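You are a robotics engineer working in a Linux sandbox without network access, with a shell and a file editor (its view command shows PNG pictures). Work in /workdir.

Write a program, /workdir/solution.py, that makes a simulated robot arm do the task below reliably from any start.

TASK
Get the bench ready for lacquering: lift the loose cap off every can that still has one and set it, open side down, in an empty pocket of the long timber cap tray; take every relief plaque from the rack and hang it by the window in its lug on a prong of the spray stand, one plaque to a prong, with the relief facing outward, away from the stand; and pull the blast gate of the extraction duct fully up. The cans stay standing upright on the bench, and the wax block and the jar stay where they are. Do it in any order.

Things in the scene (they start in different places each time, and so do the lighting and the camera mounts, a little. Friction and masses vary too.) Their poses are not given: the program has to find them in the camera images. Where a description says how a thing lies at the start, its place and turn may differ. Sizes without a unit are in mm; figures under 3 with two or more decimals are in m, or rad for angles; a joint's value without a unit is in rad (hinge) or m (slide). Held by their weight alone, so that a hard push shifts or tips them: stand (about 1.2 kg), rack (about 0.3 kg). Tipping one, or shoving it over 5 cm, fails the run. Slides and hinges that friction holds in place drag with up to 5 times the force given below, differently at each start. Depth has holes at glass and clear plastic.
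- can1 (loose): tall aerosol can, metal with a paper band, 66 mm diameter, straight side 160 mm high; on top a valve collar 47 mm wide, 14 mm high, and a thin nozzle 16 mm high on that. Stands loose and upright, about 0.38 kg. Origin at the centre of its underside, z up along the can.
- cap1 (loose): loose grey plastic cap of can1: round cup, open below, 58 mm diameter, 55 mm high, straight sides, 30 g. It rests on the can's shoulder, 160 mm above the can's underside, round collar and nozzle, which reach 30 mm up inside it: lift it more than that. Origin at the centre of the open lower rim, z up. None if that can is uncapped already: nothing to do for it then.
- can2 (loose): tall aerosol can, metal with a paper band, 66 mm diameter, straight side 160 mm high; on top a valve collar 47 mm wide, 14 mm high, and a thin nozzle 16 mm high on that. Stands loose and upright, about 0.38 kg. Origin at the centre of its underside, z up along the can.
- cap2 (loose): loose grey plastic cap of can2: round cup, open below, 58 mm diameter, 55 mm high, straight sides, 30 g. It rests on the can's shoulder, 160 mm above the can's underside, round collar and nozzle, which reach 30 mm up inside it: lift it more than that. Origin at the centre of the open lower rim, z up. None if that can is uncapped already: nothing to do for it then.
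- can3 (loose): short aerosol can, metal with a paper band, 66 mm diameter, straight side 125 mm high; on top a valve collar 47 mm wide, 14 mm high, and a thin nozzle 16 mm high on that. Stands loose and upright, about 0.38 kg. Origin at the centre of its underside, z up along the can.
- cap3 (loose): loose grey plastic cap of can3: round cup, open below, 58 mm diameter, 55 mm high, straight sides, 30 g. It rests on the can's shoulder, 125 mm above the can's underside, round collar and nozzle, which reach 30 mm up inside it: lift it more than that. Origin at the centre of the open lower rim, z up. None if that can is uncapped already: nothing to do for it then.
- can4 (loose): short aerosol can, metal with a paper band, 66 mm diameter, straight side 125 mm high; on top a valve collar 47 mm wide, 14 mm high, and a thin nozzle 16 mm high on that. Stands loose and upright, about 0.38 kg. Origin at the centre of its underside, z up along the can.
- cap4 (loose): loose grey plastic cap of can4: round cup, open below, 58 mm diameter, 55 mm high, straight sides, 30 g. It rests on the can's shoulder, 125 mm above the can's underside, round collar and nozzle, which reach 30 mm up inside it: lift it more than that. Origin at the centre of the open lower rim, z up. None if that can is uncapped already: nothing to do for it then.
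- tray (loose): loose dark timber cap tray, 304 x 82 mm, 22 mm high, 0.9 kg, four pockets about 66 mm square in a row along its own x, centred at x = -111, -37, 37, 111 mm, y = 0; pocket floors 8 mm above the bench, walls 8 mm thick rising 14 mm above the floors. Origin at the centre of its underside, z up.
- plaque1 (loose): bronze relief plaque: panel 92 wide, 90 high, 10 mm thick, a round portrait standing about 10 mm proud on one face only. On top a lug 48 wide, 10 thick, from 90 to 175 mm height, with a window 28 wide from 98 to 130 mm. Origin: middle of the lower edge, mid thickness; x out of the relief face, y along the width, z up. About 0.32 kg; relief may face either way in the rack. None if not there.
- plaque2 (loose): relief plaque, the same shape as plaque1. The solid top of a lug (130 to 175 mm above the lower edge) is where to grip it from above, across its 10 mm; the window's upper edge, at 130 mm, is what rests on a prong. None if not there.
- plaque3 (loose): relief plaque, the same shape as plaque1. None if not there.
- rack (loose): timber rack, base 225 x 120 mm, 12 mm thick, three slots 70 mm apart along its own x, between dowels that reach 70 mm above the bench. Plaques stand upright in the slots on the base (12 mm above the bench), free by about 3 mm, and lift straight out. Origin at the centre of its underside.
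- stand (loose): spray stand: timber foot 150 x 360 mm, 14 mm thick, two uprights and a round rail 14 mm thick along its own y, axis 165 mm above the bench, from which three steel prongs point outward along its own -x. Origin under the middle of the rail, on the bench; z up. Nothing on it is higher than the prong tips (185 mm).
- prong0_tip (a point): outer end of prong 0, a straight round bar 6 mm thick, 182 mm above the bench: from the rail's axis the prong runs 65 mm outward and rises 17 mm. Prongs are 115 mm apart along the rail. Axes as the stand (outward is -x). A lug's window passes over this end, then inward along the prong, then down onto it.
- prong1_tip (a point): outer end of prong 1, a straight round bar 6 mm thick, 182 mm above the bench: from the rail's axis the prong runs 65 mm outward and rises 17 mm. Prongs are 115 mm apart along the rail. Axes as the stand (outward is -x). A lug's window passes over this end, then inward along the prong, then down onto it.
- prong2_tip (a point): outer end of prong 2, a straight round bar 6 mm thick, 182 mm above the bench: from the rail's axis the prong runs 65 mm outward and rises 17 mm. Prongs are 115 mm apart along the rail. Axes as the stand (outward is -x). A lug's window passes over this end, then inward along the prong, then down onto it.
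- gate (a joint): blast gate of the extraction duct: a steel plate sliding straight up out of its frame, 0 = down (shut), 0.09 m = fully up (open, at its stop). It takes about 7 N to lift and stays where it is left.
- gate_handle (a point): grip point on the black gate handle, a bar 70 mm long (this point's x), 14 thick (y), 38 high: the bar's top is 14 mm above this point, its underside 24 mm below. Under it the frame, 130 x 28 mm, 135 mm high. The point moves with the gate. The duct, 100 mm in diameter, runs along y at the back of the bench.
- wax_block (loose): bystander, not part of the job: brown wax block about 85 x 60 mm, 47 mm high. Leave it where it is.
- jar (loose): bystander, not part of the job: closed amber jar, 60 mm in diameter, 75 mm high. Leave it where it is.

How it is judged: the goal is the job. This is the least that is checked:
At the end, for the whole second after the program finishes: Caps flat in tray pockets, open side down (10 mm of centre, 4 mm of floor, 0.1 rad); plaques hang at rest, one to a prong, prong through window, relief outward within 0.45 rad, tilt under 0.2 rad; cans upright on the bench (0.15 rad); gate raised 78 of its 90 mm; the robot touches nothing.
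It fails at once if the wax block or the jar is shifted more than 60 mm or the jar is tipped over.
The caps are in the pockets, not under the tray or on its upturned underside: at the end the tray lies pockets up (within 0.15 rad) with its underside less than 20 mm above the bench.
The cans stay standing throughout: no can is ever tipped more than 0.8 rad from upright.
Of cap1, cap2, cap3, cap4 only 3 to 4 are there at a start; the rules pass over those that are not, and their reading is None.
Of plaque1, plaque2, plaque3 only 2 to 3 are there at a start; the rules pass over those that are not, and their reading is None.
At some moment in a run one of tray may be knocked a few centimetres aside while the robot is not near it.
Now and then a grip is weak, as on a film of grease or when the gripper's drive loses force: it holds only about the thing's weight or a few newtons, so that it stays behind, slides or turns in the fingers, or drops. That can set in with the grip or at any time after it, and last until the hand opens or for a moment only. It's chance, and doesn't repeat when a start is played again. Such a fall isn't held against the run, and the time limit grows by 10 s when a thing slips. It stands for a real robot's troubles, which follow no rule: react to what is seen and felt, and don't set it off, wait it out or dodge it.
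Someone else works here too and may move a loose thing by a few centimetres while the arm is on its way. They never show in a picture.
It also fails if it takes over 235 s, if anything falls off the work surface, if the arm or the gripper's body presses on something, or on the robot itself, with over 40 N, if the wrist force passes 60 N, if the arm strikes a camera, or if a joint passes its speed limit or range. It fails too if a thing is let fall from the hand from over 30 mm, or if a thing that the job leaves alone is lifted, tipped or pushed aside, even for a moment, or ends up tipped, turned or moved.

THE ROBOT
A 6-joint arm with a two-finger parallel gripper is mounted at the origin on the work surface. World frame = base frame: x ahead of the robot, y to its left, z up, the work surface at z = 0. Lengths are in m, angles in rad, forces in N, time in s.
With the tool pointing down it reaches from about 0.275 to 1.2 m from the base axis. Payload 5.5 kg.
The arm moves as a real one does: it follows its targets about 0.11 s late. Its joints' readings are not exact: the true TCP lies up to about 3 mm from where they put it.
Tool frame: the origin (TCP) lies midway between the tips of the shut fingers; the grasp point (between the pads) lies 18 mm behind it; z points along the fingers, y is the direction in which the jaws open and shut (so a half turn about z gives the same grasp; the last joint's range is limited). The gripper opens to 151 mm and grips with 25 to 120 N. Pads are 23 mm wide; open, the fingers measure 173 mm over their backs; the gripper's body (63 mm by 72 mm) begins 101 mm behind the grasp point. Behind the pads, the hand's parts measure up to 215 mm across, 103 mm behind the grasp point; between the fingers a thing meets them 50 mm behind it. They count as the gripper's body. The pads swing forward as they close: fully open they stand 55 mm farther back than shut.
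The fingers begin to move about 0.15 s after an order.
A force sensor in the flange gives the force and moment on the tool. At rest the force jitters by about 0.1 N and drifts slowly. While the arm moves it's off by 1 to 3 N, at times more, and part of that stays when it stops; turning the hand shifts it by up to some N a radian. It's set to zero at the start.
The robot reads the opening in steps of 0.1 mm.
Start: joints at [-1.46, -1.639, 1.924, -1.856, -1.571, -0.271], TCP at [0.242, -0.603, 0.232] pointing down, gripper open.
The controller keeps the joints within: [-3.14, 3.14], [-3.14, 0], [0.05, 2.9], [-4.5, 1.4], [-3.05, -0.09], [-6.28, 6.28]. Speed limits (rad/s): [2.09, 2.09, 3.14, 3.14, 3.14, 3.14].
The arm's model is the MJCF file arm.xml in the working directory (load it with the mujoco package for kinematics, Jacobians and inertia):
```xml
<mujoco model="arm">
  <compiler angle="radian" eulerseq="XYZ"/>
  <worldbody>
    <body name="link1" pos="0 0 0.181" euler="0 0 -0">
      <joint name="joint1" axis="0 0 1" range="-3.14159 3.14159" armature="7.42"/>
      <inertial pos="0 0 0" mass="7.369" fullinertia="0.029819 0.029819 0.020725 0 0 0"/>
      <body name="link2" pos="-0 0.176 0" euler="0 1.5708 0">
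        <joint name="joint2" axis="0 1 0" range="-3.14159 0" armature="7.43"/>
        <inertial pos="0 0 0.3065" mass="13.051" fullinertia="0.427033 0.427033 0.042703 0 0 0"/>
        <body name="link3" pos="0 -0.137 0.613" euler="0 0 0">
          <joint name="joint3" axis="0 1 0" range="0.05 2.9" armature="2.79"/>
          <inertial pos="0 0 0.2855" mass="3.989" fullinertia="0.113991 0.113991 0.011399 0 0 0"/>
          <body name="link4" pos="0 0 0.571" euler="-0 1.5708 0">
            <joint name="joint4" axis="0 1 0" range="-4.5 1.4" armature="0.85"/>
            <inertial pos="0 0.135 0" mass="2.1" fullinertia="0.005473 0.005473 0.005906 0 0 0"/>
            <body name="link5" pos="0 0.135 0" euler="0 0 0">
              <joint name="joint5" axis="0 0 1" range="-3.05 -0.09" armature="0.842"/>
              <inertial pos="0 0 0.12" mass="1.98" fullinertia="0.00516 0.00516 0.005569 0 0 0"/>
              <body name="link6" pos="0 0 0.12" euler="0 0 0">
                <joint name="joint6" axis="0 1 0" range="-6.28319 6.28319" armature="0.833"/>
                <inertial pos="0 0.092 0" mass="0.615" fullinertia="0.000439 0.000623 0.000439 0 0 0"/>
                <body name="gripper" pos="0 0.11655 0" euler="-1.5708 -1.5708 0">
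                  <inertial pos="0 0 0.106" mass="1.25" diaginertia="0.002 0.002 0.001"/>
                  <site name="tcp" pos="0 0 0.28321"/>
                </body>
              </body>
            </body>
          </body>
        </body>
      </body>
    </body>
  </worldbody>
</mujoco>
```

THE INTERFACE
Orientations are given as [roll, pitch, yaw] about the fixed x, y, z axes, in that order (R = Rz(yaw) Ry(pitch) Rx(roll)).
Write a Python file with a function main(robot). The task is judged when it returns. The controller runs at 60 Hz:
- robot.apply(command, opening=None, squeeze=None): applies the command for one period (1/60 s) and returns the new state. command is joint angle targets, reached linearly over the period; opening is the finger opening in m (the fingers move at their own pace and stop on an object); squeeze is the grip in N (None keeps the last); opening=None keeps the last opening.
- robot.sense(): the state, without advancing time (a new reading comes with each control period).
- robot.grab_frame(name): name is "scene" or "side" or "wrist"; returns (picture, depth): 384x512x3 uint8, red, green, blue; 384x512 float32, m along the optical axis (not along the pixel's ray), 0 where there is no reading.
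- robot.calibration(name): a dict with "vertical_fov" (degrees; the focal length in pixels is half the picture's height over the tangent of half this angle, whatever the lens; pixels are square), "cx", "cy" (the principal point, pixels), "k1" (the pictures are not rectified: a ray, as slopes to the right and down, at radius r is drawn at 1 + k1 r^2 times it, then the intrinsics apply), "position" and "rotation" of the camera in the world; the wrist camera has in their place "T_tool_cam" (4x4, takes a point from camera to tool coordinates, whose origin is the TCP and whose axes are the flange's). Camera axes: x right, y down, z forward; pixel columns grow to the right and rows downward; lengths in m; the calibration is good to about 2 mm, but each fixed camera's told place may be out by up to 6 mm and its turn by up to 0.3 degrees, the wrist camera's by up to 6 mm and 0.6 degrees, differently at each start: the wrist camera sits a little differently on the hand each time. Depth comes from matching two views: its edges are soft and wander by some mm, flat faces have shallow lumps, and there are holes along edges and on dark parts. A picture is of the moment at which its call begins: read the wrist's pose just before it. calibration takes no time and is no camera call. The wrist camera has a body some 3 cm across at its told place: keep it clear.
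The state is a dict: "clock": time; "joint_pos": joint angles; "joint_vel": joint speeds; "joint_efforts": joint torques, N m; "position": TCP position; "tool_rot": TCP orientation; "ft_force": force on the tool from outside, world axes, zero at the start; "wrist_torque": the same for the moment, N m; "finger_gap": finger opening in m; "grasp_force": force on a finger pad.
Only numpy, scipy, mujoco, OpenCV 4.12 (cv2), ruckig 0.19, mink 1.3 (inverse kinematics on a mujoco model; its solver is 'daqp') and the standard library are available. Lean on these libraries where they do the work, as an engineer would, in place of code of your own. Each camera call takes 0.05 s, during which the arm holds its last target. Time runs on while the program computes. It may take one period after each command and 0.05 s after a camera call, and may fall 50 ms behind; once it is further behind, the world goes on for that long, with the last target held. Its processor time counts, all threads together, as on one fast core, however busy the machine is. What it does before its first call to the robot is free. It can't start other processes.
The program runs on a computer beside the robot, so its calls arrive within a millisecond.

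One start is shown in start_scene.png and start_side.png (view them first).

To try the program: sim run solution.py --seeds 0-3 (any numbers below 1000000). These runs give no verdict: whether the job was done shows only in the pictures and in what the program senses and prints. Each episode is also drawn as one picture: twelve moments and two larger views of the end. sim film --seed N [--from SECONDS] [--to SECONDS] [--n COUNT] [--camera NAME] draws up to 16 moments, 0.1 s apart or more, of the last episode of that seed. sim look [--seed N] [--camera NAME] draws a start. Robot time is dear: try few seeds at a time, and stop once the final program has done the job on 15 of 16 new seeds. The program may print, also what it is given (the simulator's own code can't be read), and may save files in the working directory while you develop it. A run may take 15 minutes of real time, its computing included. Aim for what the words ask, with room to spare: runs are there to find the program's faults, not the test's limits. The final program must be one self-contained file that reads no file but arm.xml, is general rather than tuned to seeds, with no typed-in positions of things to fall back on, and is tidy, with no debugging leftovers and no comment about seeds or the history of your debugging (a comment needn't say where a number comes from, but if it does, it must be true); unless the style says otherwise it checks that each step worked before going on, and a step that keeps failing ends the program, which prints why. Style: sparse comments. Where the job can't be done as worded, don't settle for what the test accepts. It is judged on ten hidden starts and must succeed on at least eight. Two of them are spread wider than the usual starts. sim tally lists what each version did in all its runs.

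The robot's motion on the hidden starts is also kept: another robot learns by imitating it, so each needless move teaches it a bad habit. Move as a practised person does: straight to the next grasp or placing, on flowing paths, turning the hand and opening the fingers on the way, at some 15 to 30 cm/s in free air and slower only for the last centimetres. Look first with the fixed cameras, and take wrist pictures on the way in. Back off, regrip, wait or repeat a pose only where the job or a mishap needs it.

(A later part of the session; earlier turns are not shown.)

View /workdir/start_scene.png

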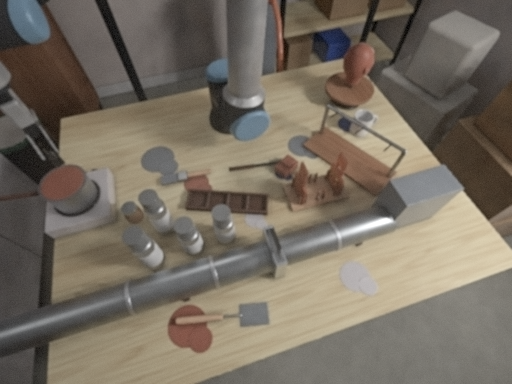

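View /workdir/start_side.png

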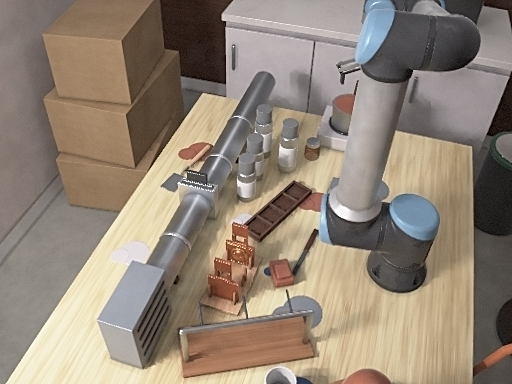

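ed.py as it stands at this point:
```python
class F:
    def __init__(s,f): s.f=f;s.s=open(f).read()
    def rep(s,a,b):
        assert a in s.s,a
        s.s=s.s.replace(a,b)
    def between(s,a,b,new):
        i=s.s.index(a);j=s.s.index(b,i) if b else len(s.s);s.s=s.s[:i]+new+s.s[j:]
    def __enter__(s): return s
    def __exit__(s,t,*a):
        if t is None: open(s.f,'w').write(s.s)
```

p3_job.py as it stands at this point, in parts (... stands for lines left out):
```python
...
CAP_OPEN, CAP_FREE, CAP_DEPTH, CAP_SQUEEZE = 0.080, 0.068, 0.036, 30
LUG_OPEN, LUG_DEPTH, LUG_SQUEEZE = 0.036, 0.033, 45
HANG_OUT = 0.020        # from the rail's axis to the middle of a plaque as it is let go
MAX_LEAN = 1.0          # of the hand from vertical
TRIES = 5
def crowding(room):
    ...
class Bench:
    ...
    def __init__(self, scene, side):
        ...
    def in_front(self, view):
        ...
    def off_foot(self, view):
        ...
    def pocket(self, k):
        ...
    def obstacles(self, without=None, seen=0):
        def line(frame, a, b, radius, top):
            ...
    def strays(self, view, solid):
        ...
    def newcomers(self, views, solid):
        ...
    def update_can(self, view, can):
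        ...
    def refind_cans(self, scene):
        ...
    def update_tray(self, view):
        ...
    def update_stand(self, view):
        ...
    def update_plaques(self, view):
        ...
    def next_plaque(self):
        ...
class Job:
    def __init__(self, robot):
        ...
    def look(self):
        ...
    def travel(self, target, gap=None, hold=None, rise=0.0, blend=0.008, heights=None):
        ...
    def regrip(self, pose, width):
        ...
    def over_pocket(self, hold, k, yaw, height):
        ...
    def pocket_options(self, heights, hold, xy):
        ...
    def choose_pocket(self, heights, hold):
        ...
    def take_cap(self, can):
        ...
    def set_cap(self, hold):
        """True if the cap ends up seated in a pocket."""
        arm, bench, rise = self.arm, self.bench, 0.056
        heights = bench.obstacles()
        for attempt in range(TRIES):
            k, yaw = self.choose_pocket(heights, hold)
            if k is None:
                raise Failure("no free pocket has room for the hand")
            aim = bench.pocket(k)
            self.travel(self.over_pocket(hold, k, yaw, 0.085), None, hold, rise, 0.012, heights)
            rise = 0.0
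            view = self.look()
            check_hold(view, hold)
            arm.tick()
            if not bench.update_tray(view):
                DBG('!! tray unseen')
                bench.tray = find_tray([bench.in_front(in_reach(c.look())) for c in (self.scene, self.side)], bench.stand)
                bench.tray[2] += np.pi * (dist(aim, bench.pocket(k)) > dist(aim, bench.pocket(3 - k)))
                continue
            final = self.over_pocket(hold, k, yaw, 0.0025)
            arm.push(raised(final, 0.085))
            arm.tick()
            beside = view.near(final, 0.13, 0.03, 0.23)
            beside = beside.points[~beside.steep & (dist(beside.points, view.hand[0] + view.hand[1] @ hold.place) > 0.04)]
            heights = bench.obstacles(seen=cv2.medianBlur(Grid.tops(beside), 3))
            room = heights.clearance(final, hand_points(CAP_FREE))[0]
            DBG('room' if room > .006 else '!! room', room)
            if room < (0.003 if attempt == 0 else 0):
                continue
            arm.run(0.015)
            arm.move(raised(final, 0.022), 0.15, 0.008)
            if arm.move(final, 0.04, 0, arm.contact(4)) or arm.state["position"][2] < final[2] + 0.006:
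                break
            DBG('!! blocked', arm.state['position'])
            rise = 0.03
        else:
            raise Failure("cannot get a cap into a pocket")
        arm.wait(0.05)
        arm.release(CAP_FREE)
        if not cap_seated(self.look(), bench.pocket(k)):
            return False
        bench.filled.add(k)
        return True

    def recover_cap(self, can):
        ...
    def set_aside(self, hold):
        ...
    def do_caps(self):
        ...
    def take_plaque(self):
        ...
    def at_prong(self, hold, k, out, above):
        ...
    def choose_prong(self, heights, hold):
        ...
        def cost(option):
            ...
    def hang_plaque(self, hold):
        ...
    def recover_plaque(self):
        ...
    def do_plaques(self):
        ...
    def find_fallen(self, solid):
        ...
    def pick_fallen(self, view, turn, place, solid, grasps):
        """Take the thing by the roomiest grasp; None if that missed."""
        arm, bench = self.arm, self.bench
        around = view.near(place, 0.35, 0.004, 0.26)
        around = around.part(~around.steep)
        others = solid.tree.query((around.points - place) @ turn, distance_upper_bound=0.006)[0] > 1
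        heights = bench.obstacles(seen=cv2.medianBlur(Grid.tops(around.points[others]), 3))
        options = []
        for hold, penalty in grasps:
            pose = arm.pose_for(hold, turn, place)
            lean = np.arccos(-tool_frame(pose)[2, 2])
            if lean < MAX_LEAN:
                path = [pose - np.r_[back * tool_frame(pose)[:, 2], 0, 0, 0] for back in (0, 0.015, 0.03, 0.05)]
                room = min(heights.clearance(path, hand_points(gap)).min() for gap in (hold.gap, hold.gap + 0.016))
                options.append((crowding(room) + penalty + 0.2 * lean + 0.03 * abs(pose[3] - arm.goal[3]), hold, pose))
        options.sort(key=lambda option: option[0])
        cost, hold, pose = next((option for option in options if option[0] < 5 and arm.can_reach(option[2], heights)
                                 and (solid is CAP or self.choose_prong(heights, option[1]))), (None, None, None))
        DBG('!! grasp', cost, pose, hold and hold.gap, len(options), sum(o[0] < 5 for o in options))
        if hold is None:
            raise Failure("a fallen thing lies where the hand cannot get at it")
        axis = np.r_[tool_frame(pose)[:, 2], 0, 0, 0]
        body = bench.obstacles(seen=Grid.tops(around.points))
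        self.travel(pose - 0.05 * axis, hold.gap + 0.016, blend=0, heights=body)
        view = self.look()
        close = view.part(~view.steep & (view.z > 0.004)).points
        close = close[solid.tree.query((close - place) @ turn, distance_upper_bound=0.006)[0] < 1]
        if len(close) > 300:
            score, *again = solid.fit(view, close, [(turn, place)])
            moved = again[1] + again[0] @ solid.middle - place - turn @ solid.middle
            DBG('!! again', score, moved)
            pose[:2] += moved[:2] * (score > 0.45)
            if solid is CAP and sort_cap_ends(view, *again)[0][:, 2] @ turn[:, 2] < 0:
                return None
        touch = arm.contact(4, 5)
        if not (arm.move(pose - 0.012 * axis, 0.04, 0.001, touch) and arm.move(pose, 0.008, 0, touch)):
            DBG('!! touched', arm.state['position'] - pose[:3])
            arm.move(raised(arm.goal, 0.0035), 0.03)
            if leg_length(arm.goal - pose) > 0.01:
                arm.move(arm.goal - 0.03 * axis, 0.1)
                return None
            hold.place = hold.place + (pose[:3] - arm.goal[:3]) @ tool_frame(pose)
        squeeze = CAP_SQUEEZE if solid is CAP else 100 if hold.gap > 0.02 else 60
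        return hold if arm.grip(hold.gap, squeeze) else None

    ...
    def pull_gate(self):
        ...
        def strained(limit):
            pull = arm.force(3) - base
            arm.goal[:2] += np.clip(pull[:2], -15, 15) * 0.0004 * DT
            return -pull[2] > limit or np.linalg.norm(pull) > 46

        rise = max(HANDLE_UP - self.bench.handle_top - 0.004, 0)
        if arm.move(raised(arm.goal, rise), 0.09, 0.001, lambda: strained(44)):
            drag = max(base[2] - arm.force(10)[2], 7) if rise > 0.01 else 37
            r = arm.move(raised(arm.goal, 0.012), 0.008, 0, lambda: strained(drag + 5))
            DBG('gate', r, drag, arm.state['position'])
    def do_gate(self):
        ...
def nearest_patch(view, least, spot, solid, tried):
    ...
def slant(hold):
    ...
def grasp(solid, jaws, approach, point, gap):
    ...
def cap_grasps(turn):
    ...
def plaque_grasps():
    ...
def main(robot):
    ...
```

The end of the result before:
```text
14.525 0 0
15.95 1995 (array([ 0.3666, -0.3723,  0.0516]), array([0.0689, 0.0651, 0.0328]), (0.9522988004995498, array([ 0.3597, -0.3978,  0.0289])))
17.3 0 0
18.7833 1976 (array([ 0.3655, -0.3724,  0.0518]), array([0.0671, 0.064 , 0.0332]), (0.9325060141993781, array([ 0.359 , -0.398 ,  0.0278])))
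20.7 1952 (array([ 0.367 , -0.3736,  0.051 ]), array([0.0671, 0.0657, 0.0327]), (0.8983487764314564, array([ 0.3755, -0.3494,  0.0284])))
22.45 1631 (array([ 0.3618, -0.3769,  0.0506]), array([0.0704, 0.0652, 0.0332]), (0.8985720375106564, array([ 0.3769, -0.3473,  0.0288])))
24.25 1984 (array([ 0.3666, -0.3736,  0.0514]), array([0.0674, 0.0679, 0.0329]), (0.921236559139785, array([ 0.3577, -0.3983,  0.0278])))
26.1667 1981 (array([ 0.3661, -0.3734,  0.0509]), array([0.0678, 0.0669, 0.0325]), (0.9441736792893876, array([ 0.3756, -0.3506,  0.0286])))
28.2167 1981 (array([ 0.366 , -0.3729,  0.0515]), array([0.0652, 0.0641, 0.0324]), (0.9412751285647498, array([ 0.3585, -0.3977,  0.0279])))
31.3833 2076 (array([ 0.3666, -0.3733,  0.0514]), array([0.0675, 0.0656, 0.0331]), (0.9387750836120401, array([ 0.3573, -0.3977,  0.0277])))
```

```bash
cd /workdir && python - <<'E'
from ed import F
with F('p3_job.py') as f:
    f.rep('''            r = arm.move(raised(arm.goal, 0.012), 0.008, 0, lambda: strained(drag + 5))
            DBG('gate', r, drag, arm.state['position'])''','''            arm.move(raised(arm.goal, 0.012), 0.008, 0, lambda: strained(drag + 5))
            DBG('gate', drag, arm.state['position'])''')
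E
cat > build.py <<'E'
import re,ast
s=''.join(open(f).read() for f in('p0_head.py','p1_see.py','p2_arm.py','p3_job.py'))
s=''.join(l for l in s.splitlines(True) if not l.strip().startswith('DBG('))
assert 'DBG' not in s
t=ast.parse(s);open('solution.py','w').write(s)
for i,l in enumerate(s.splitlines(),1):
    if len(l)>120: print(i,len(l),l)
names=[n.id for n in ast.walk(t) if isinstance(n,ast.Name) and isinstance(n.ctx,ast.Load)]+[n.attr for n in ast.walk(t) if isinstance(n,ast.Attribute) and isinstance(n.ctx,ast.Load)]
for n in ast.walk(t):
    if isinstance(n,(ast.FunctionDef,ast.ClassDef)) and n.name not in names and not n.name.startswith('__'): print('unused def',n.name)
    if isinstance(n,ast.Attribute) and isinstance(n.ctx,ast.Store) and n.attr not in names: print('unused attr',n.attr)
    if isinstance(n,ast.FunctionDef):
        ld={m.id for m in ast.walk(n) if isinstance(m,ast.Name) and isinstance(m.ctx,ast.Load)}
        for x in {m.id for m in ast.walk(n) if isinstance(m,ast.Name) and isinstance(m.ctx,ast.Store)}|{a.arg for a in n.args.args}:
            if x not in ld and x not in('_','self','cls'): print('unused',n.name,x)
for n in t.body:
    if isinstance(n,ast.Assign):
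        for m in ast.walk(n):
            if isinstance(m,ast.Name) and isinstance(m.ctx,ast.Store) and m.id not in names: print('unused const',m.id)
E
python build.py; grep -n "#" solution.py
```

```text
1132 123         points = np.r_[hand_points(hold.gap), hold.points()] if hold else hand_points(max(gap, min(arm.opening, CAP_OPEN)))
1236 122                 bench.tray = find_tray([bench.in_front(in_reach(c.look())) for c in (self.scene, self.side)], bench.stand)
1243 122             beside = beside.points[~beside.steep & (dist(beside.points, view.hand[0] + view.hand[1] @ hold.place) > 0.04)]
1457 125                 points = nearest_patch(bench.newcomers([self.scene.look(), self.side.look()], solid), 20, spot, solid, tried)
unused def main
unused travel attempt
unused pick_fallen cost
unused attr target_position
unused attr max_velocity
unused attr max_acceleration
unused attr max_jerk
19:HANDLE_UP = 0.266       # height of the handle's top with the gate at its stop, measured with the wrist camera
20:LINK_FACE_X = 0.0208    # tool x of the finger links' flat faces, measured with the wrist camera
58:# ---------------------------------------------------------------- cameras
178:# ---------------------------------------------------------------- finding things
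282:    pose: np.ndarray    # top of the lug: x, y and the direction of one face
283:    relief: float = 0   # evidence that this face carries the relief
458:    pitch = POCKETS[1] - POCKETS[0]     # the pockets also match one place farther along
631:# ---------------------------------------------------------------- arm and hand
632:# A pose is x, y, z, yaw, pitch, roll, with pitch and roll counted from pointing straight down.
636:TURN_LENGTH = np.array([0.16, 0.35, 0.35])  # metres of path that a radian of yaw, pitch and roll counts as
693:    regular: bool = True    # gripped from straight above
948:# ---------------------------------------------------------------- the job
952:HANG_OUT = 0.020        # from the rail's axis to the middle of a plaque as it is let go
953:MAX_LEAN = 1.0          # of the hand from vertical
1160:    # ------------------------------------------------------------ caps
1323:    # ------------------------------------------------------------ plaques
1434:    # ------------------------------------------------------------ fallen things
1529:    # ------------------------------------------------------------ gate
1606:        for sign in (1, -1):    # by the wall, or from end to end, it comes out of a tight spot
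```

```bash
cd /workdir && python - <<'E'
from ed import F
with F('p3_job.py') as f:
    f.rep('''        points = np.r_[hand_points(hold.gap), hold.points()] if hold else hand_points(max(gap, min(arm.opening, CAP_OPEN)))
        for attempt in range(TRIES):
''','''        if hold:
            points = np.r_[hand_points(hold.gap), hold.points()]
        else:
            points = hand_points(max(gap, min(arm.opening, CAP_OPEN)))
        for _ in range(TRIES):
''')
    f.rep('''                bench.tray = find_tray([bench.in_front(in_reach(c.look())) for c in (self.scene, self.side)], bench.stand)
''','''                views = [bench.in_front(in_reach(camera.look())) for camera in (self.scene, self.side)]
                bench.tray = find_tray(views, bench.stand)
''')
    f.rep('''            beside = view.near(final, 0.13, 0.03, 0.23)
            beside = beside.points[~beside.steep & (dist(beside.points, view.hand[0] + view.hand[1] @ hold.place) > 0.04)]
''','''            cap, beside = view.hand[0] + view.hand[1] @ hold.place, view.near(final, 0.13, 0.03, 0.23)
            beside = beside.points[~beside.steep & (dist(beside.points, cap) > 0.04)]
''')
    f.rep('''                points = nearest_patch(bench.newcomers([self.scene.look(), self.side.look()], solid), 20, spot, solid, tried)
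''','''                new = bench.newcomers([self.scene.look(), self.side.look()], solid)
                points = nearest_patch(new, 20, spot, solid, tried)
''')
    f.rep('''        cost, hold, pose = next((option for option in options if option[0] < 5 and arm.can_reach(option[2], heights)
                                 and (solid is CAP or self.choose_prong(heights, option[1]))), (None, None, None))
        DBG('!! grasp', cost, pose, hold and hold.gap, len(options), sum(o[0] < 5 for o in options))
        if hold is None:
            raise Failure("a fallen thing lies where the hand cannot get at it")
''','''        for cost, hold, pose in options:
            if cost < 5 and arm.can_reach(pose, heights) and (solid is CAP or self.choose_prong(heights, hold)):
                break
        else:
            raise Failure("a fallen thing lies where the hand cannot get at it")
        DBG('!! grasp', cost, pose, hold.gap, len(options), sum(o[0] < 5 for o in options))
''')
E
python build.py; sim run solution.py --seeds 100-103
```

```text
unused def main
unused attr target_position
unused attr max_velocity
unused attr max_acceleration
unused attr max_jerk
seed 100: ran (49.78 s, 1.09 s of it while the program computed)
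  peaks (forces smoothed over 0.04 s; joint_speed as a share of its limit): {'wrist_N': 24.87, 'joint_speed': 0.65}; upsets: ['tray knocked at 16.1 s']
  printed:
    Done: 4 caps in the tray, 2 plaques hung, gate up.
seed 101: ran (51.62 s, 1.02 s of it while the program computed)
  peaks (forces smoothed over 0.04 s; joint_speed as a share of its limit): {'wrist_N': 24.77, 'joint_speed': 0.56}; upsets: ['tray knocked at 27.0 s']
  printed:
    Done: 3 caps in the tray, 3 plaques hung, gate up.
seed 102: ran (62.01 s, 1.27 s of it while the program computed)
  peaks (forces smoothed over 0.04 s; joint_speed as a share of its limit): {'wrist_N': 27.16, 'joint_speed': 0.61}; upsets: ['tray was moved 26 mm at 5.8 s', 'tray knocked at 46.1 s']
  printed:
    Done: 4 caps in the tray, 3 plaques hung, gate up.
seed 103: ran (58.18 s, 1.48 s of it while the program computed)
  peaks (forces smoothed over 0.04 s; joint_speed as a share of its limit): {'wrist_N': 25.83, 'joint_speed': 0.58}; upsets: ['tray was moved 18 mm at 5.5 s', 'tray knocked at 29.5 s']
  printed:
    Done: 4 caps in the tray, 3 plaques hung, gate up.
seed 100 drawn, picture: /workdir/pics/film_90_100.png
seed 101 drawn, picture: /workdir/pics/film_90_101.png
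seed 102 drawn, picture: /workdir/pics/film_90_102.png
seed 103 drawn, picture: /workdir/pics/film_90_103.png
4 run
```

View /workdir/pics/film_90_102.png

```bash
cd /workdir && sim run solution.py --seeds 104-109 | sed 's/(forces smoothed.*limit)//'; python -c "
import cv2;print(cv2.imread('pics/film_90_102.png').shape)"
```

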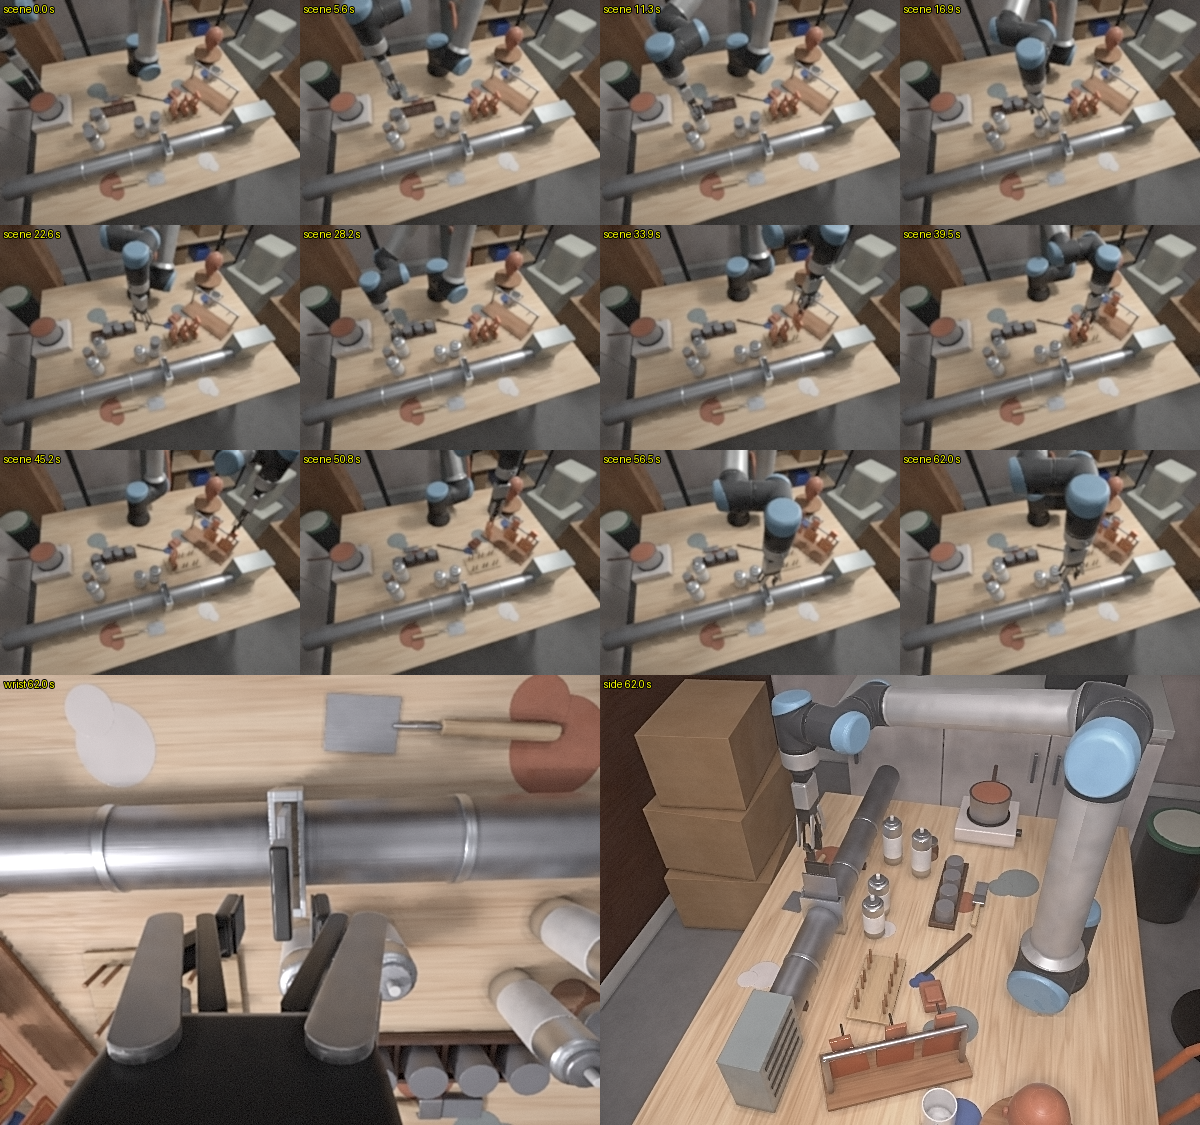

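```text
seed 104: ran (51.23 s, 0.97 s of it while the program computed)
  peaks : {'wrist_N': 27.25, 'joint_speed': 0.57}; upsets: ['tray knocked at 24.9 s']
  printed:
    Done: 3 caps in the tray, 3 plaques hung, gate up.
seed 105: ran (55.38 s, 1.23 s of it while the program computed)
  peaks : {'wrist_N': 26.83, 'joint_speed': 0.61}; upsets: ['tray was moved 29 mm at 5.9 s', 'tray knocked at 39.6 s']
  printed:
    Done: 4 caps in the tray, 2 plaques hung, gate up.
seed 106: ran (44.74 s, 0.78 s of it while the program computed)
  peaks : {'wrist_N': 21.17, 'joint_speed': 0.48}
  printed:
    Done: 3 caps in the tray, 2 plaques hung, gate up.
seed 107: ran (51.75 s, 0.55 s of it while the program computed)
  peaks : {'wrist_N': 27.46, 'joint_speed': 0.6}; upsets: ['tray knocked at 15.8 s']
  printed:
    Done: 3 caps in the tray, 3 plaques hung, gate up.
seed 108: ran (60.31 s, 1.12 s of it while the program computed)
  peaks : {'wrist_N': 26.44, 'joint_speed': 0.57}; upsets: ['tray was moved 27 mm at 3.9 s', 'tray knocked at 29.6 s']
  printed:
    Done: 3 caps in the tray, 3 plaques hung, gate up.
seed 109: ran (44.63 s, 0.56 s of it while the program computed)
  peaks : {'wrist_N': 26.28, 'joint_speed': 0.59}
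  printed:
    Done: 3 caps in the tray, 2 plaques hung, gate up.
seed 104 drawn, picture: /workdir/pics/film_96_104.png
seed 105 drawn, picture: /workdir/pics/film_96_105.png
seed 106 drawn, picture: /workdir/pics/film_96_106.png
seed 107 drawn, picture: /workdir/pics/film_96_107.png
seed 108 drawn, picture: /workdir/pics/film_96_108.png
seed 109 drawn, picture: /workdir/pics/film_96_109.png
6 run
(1125, 1200, 3)
```

```bash
cd /workdir && sim run solution.py --seeds 110-115 | sed 's/(forces smoothed.*limit)//' | grep -v drawn; cat > m.py <<'E'
import cv2,glob,numpy as np,sys
for name,rng in(('a',range(100,106)),('b',range(106,112)),('c',range(112,116))):
    ims=[]
    for s in rng:
        f=sorted(glob.glob(f'pics/film_*_{s}.png'))[-1];im=cv2.resize(cv2.imread(f)[755:,680:1120],None,fx=1.5,fy=1.5,interpolation=cv2.INTER_CUBIC)
        cv2.putText(im,str(s),(5,25),0,.9,(0,255,255),2);ims.append(im)
    k=len(ims)//2;cv2.imwrite(f'pics/{name}.png',np.vstack([np.hstack(ims[:k]),np.hstack(ims[k:])]))
E
python m.py; sim tally | tail -4
```

View /workdir/pics/a.png

View /workdir/pics/b.png

View /workdir/pics/c.png

```text
seed 110: ran (49.75 s, 0.33 s of it while the program computed)
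  peaks : {'wrist_N': 26.67, 'joint_speed': 0.69}; upsets: ['tray knocked at 34.2 s']
  printed:
    Done: 4 caps in the tray, 2 plaques hung, gate up.
seed 111: ran (52.28 s, 0.37 s of it while the program computed)
  peaks : {'wrist_N': 26.21, 'joint_speed': 0.56}; upsets: ['tray knocked at 20.7 s']
  printed:
    Done: 3 caps in the tray, 3 plaques hung, gate up.
seed 112: ran (50.78 s, 0.42 s of it while the program computed)
  peaks : {'wrist_N': 26.26, 'joint_speed': 0.66}; upsets: ['tray knocked at 27.6 s']
  printed:
    Done: 3 caps in the tray, 3 plaques hung, gate up.
seed 113: ran (47.73 s, 0.4 s of it while the program computed)
  peaks : {'wrist_N': 27.16, 'joint_speed': 0.61}
  printed:
    Done: 4 caps in the tray, 2 plaques hung, gate up.
seed 114: ran (42.01 s, 0.44 s of it while the program computed)
  peaks : {'wrist_N': 25.96, 'joint_speed': 0.62}
  printed:
    Done: 3 caps in the tray, 2 plaques hung, gate up.
seed 115: ran (57.88 s, 0.75 s of it while the program computed)
  peaks : {'wrist_N': 26.58, 'joint_speed': 0.58}; upsets: ['tray knocked at 8.2 s']
  printed:
    Done: 4 caps in the tray, 3 plaques hung, gate up.
6 run
version 12, dev.py: 12 runs, on seeds 40-51; peak wrist force 28 N, highest fall 1 mm, largest shift of a thing to be left alone 2 mm
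version 13, dev.py: 8 runs, on seeds 30-37; peak wrist force 13 N, highest fall 60 mm, largest shift of a thing to be left alone 47 mm
version 14, dev.py: 6 runs, on seeds 21,23-27; peak wrist force 26 N, highest fall 175 mm, largest shift of a thing to be left alone 10 mm
version 15, solution.py as it stands: 16 runs, on seeds 100-115; peak wrist force 28 N, highest fall 6 mm, largest shift of a thing to be left alone 34 mm
```

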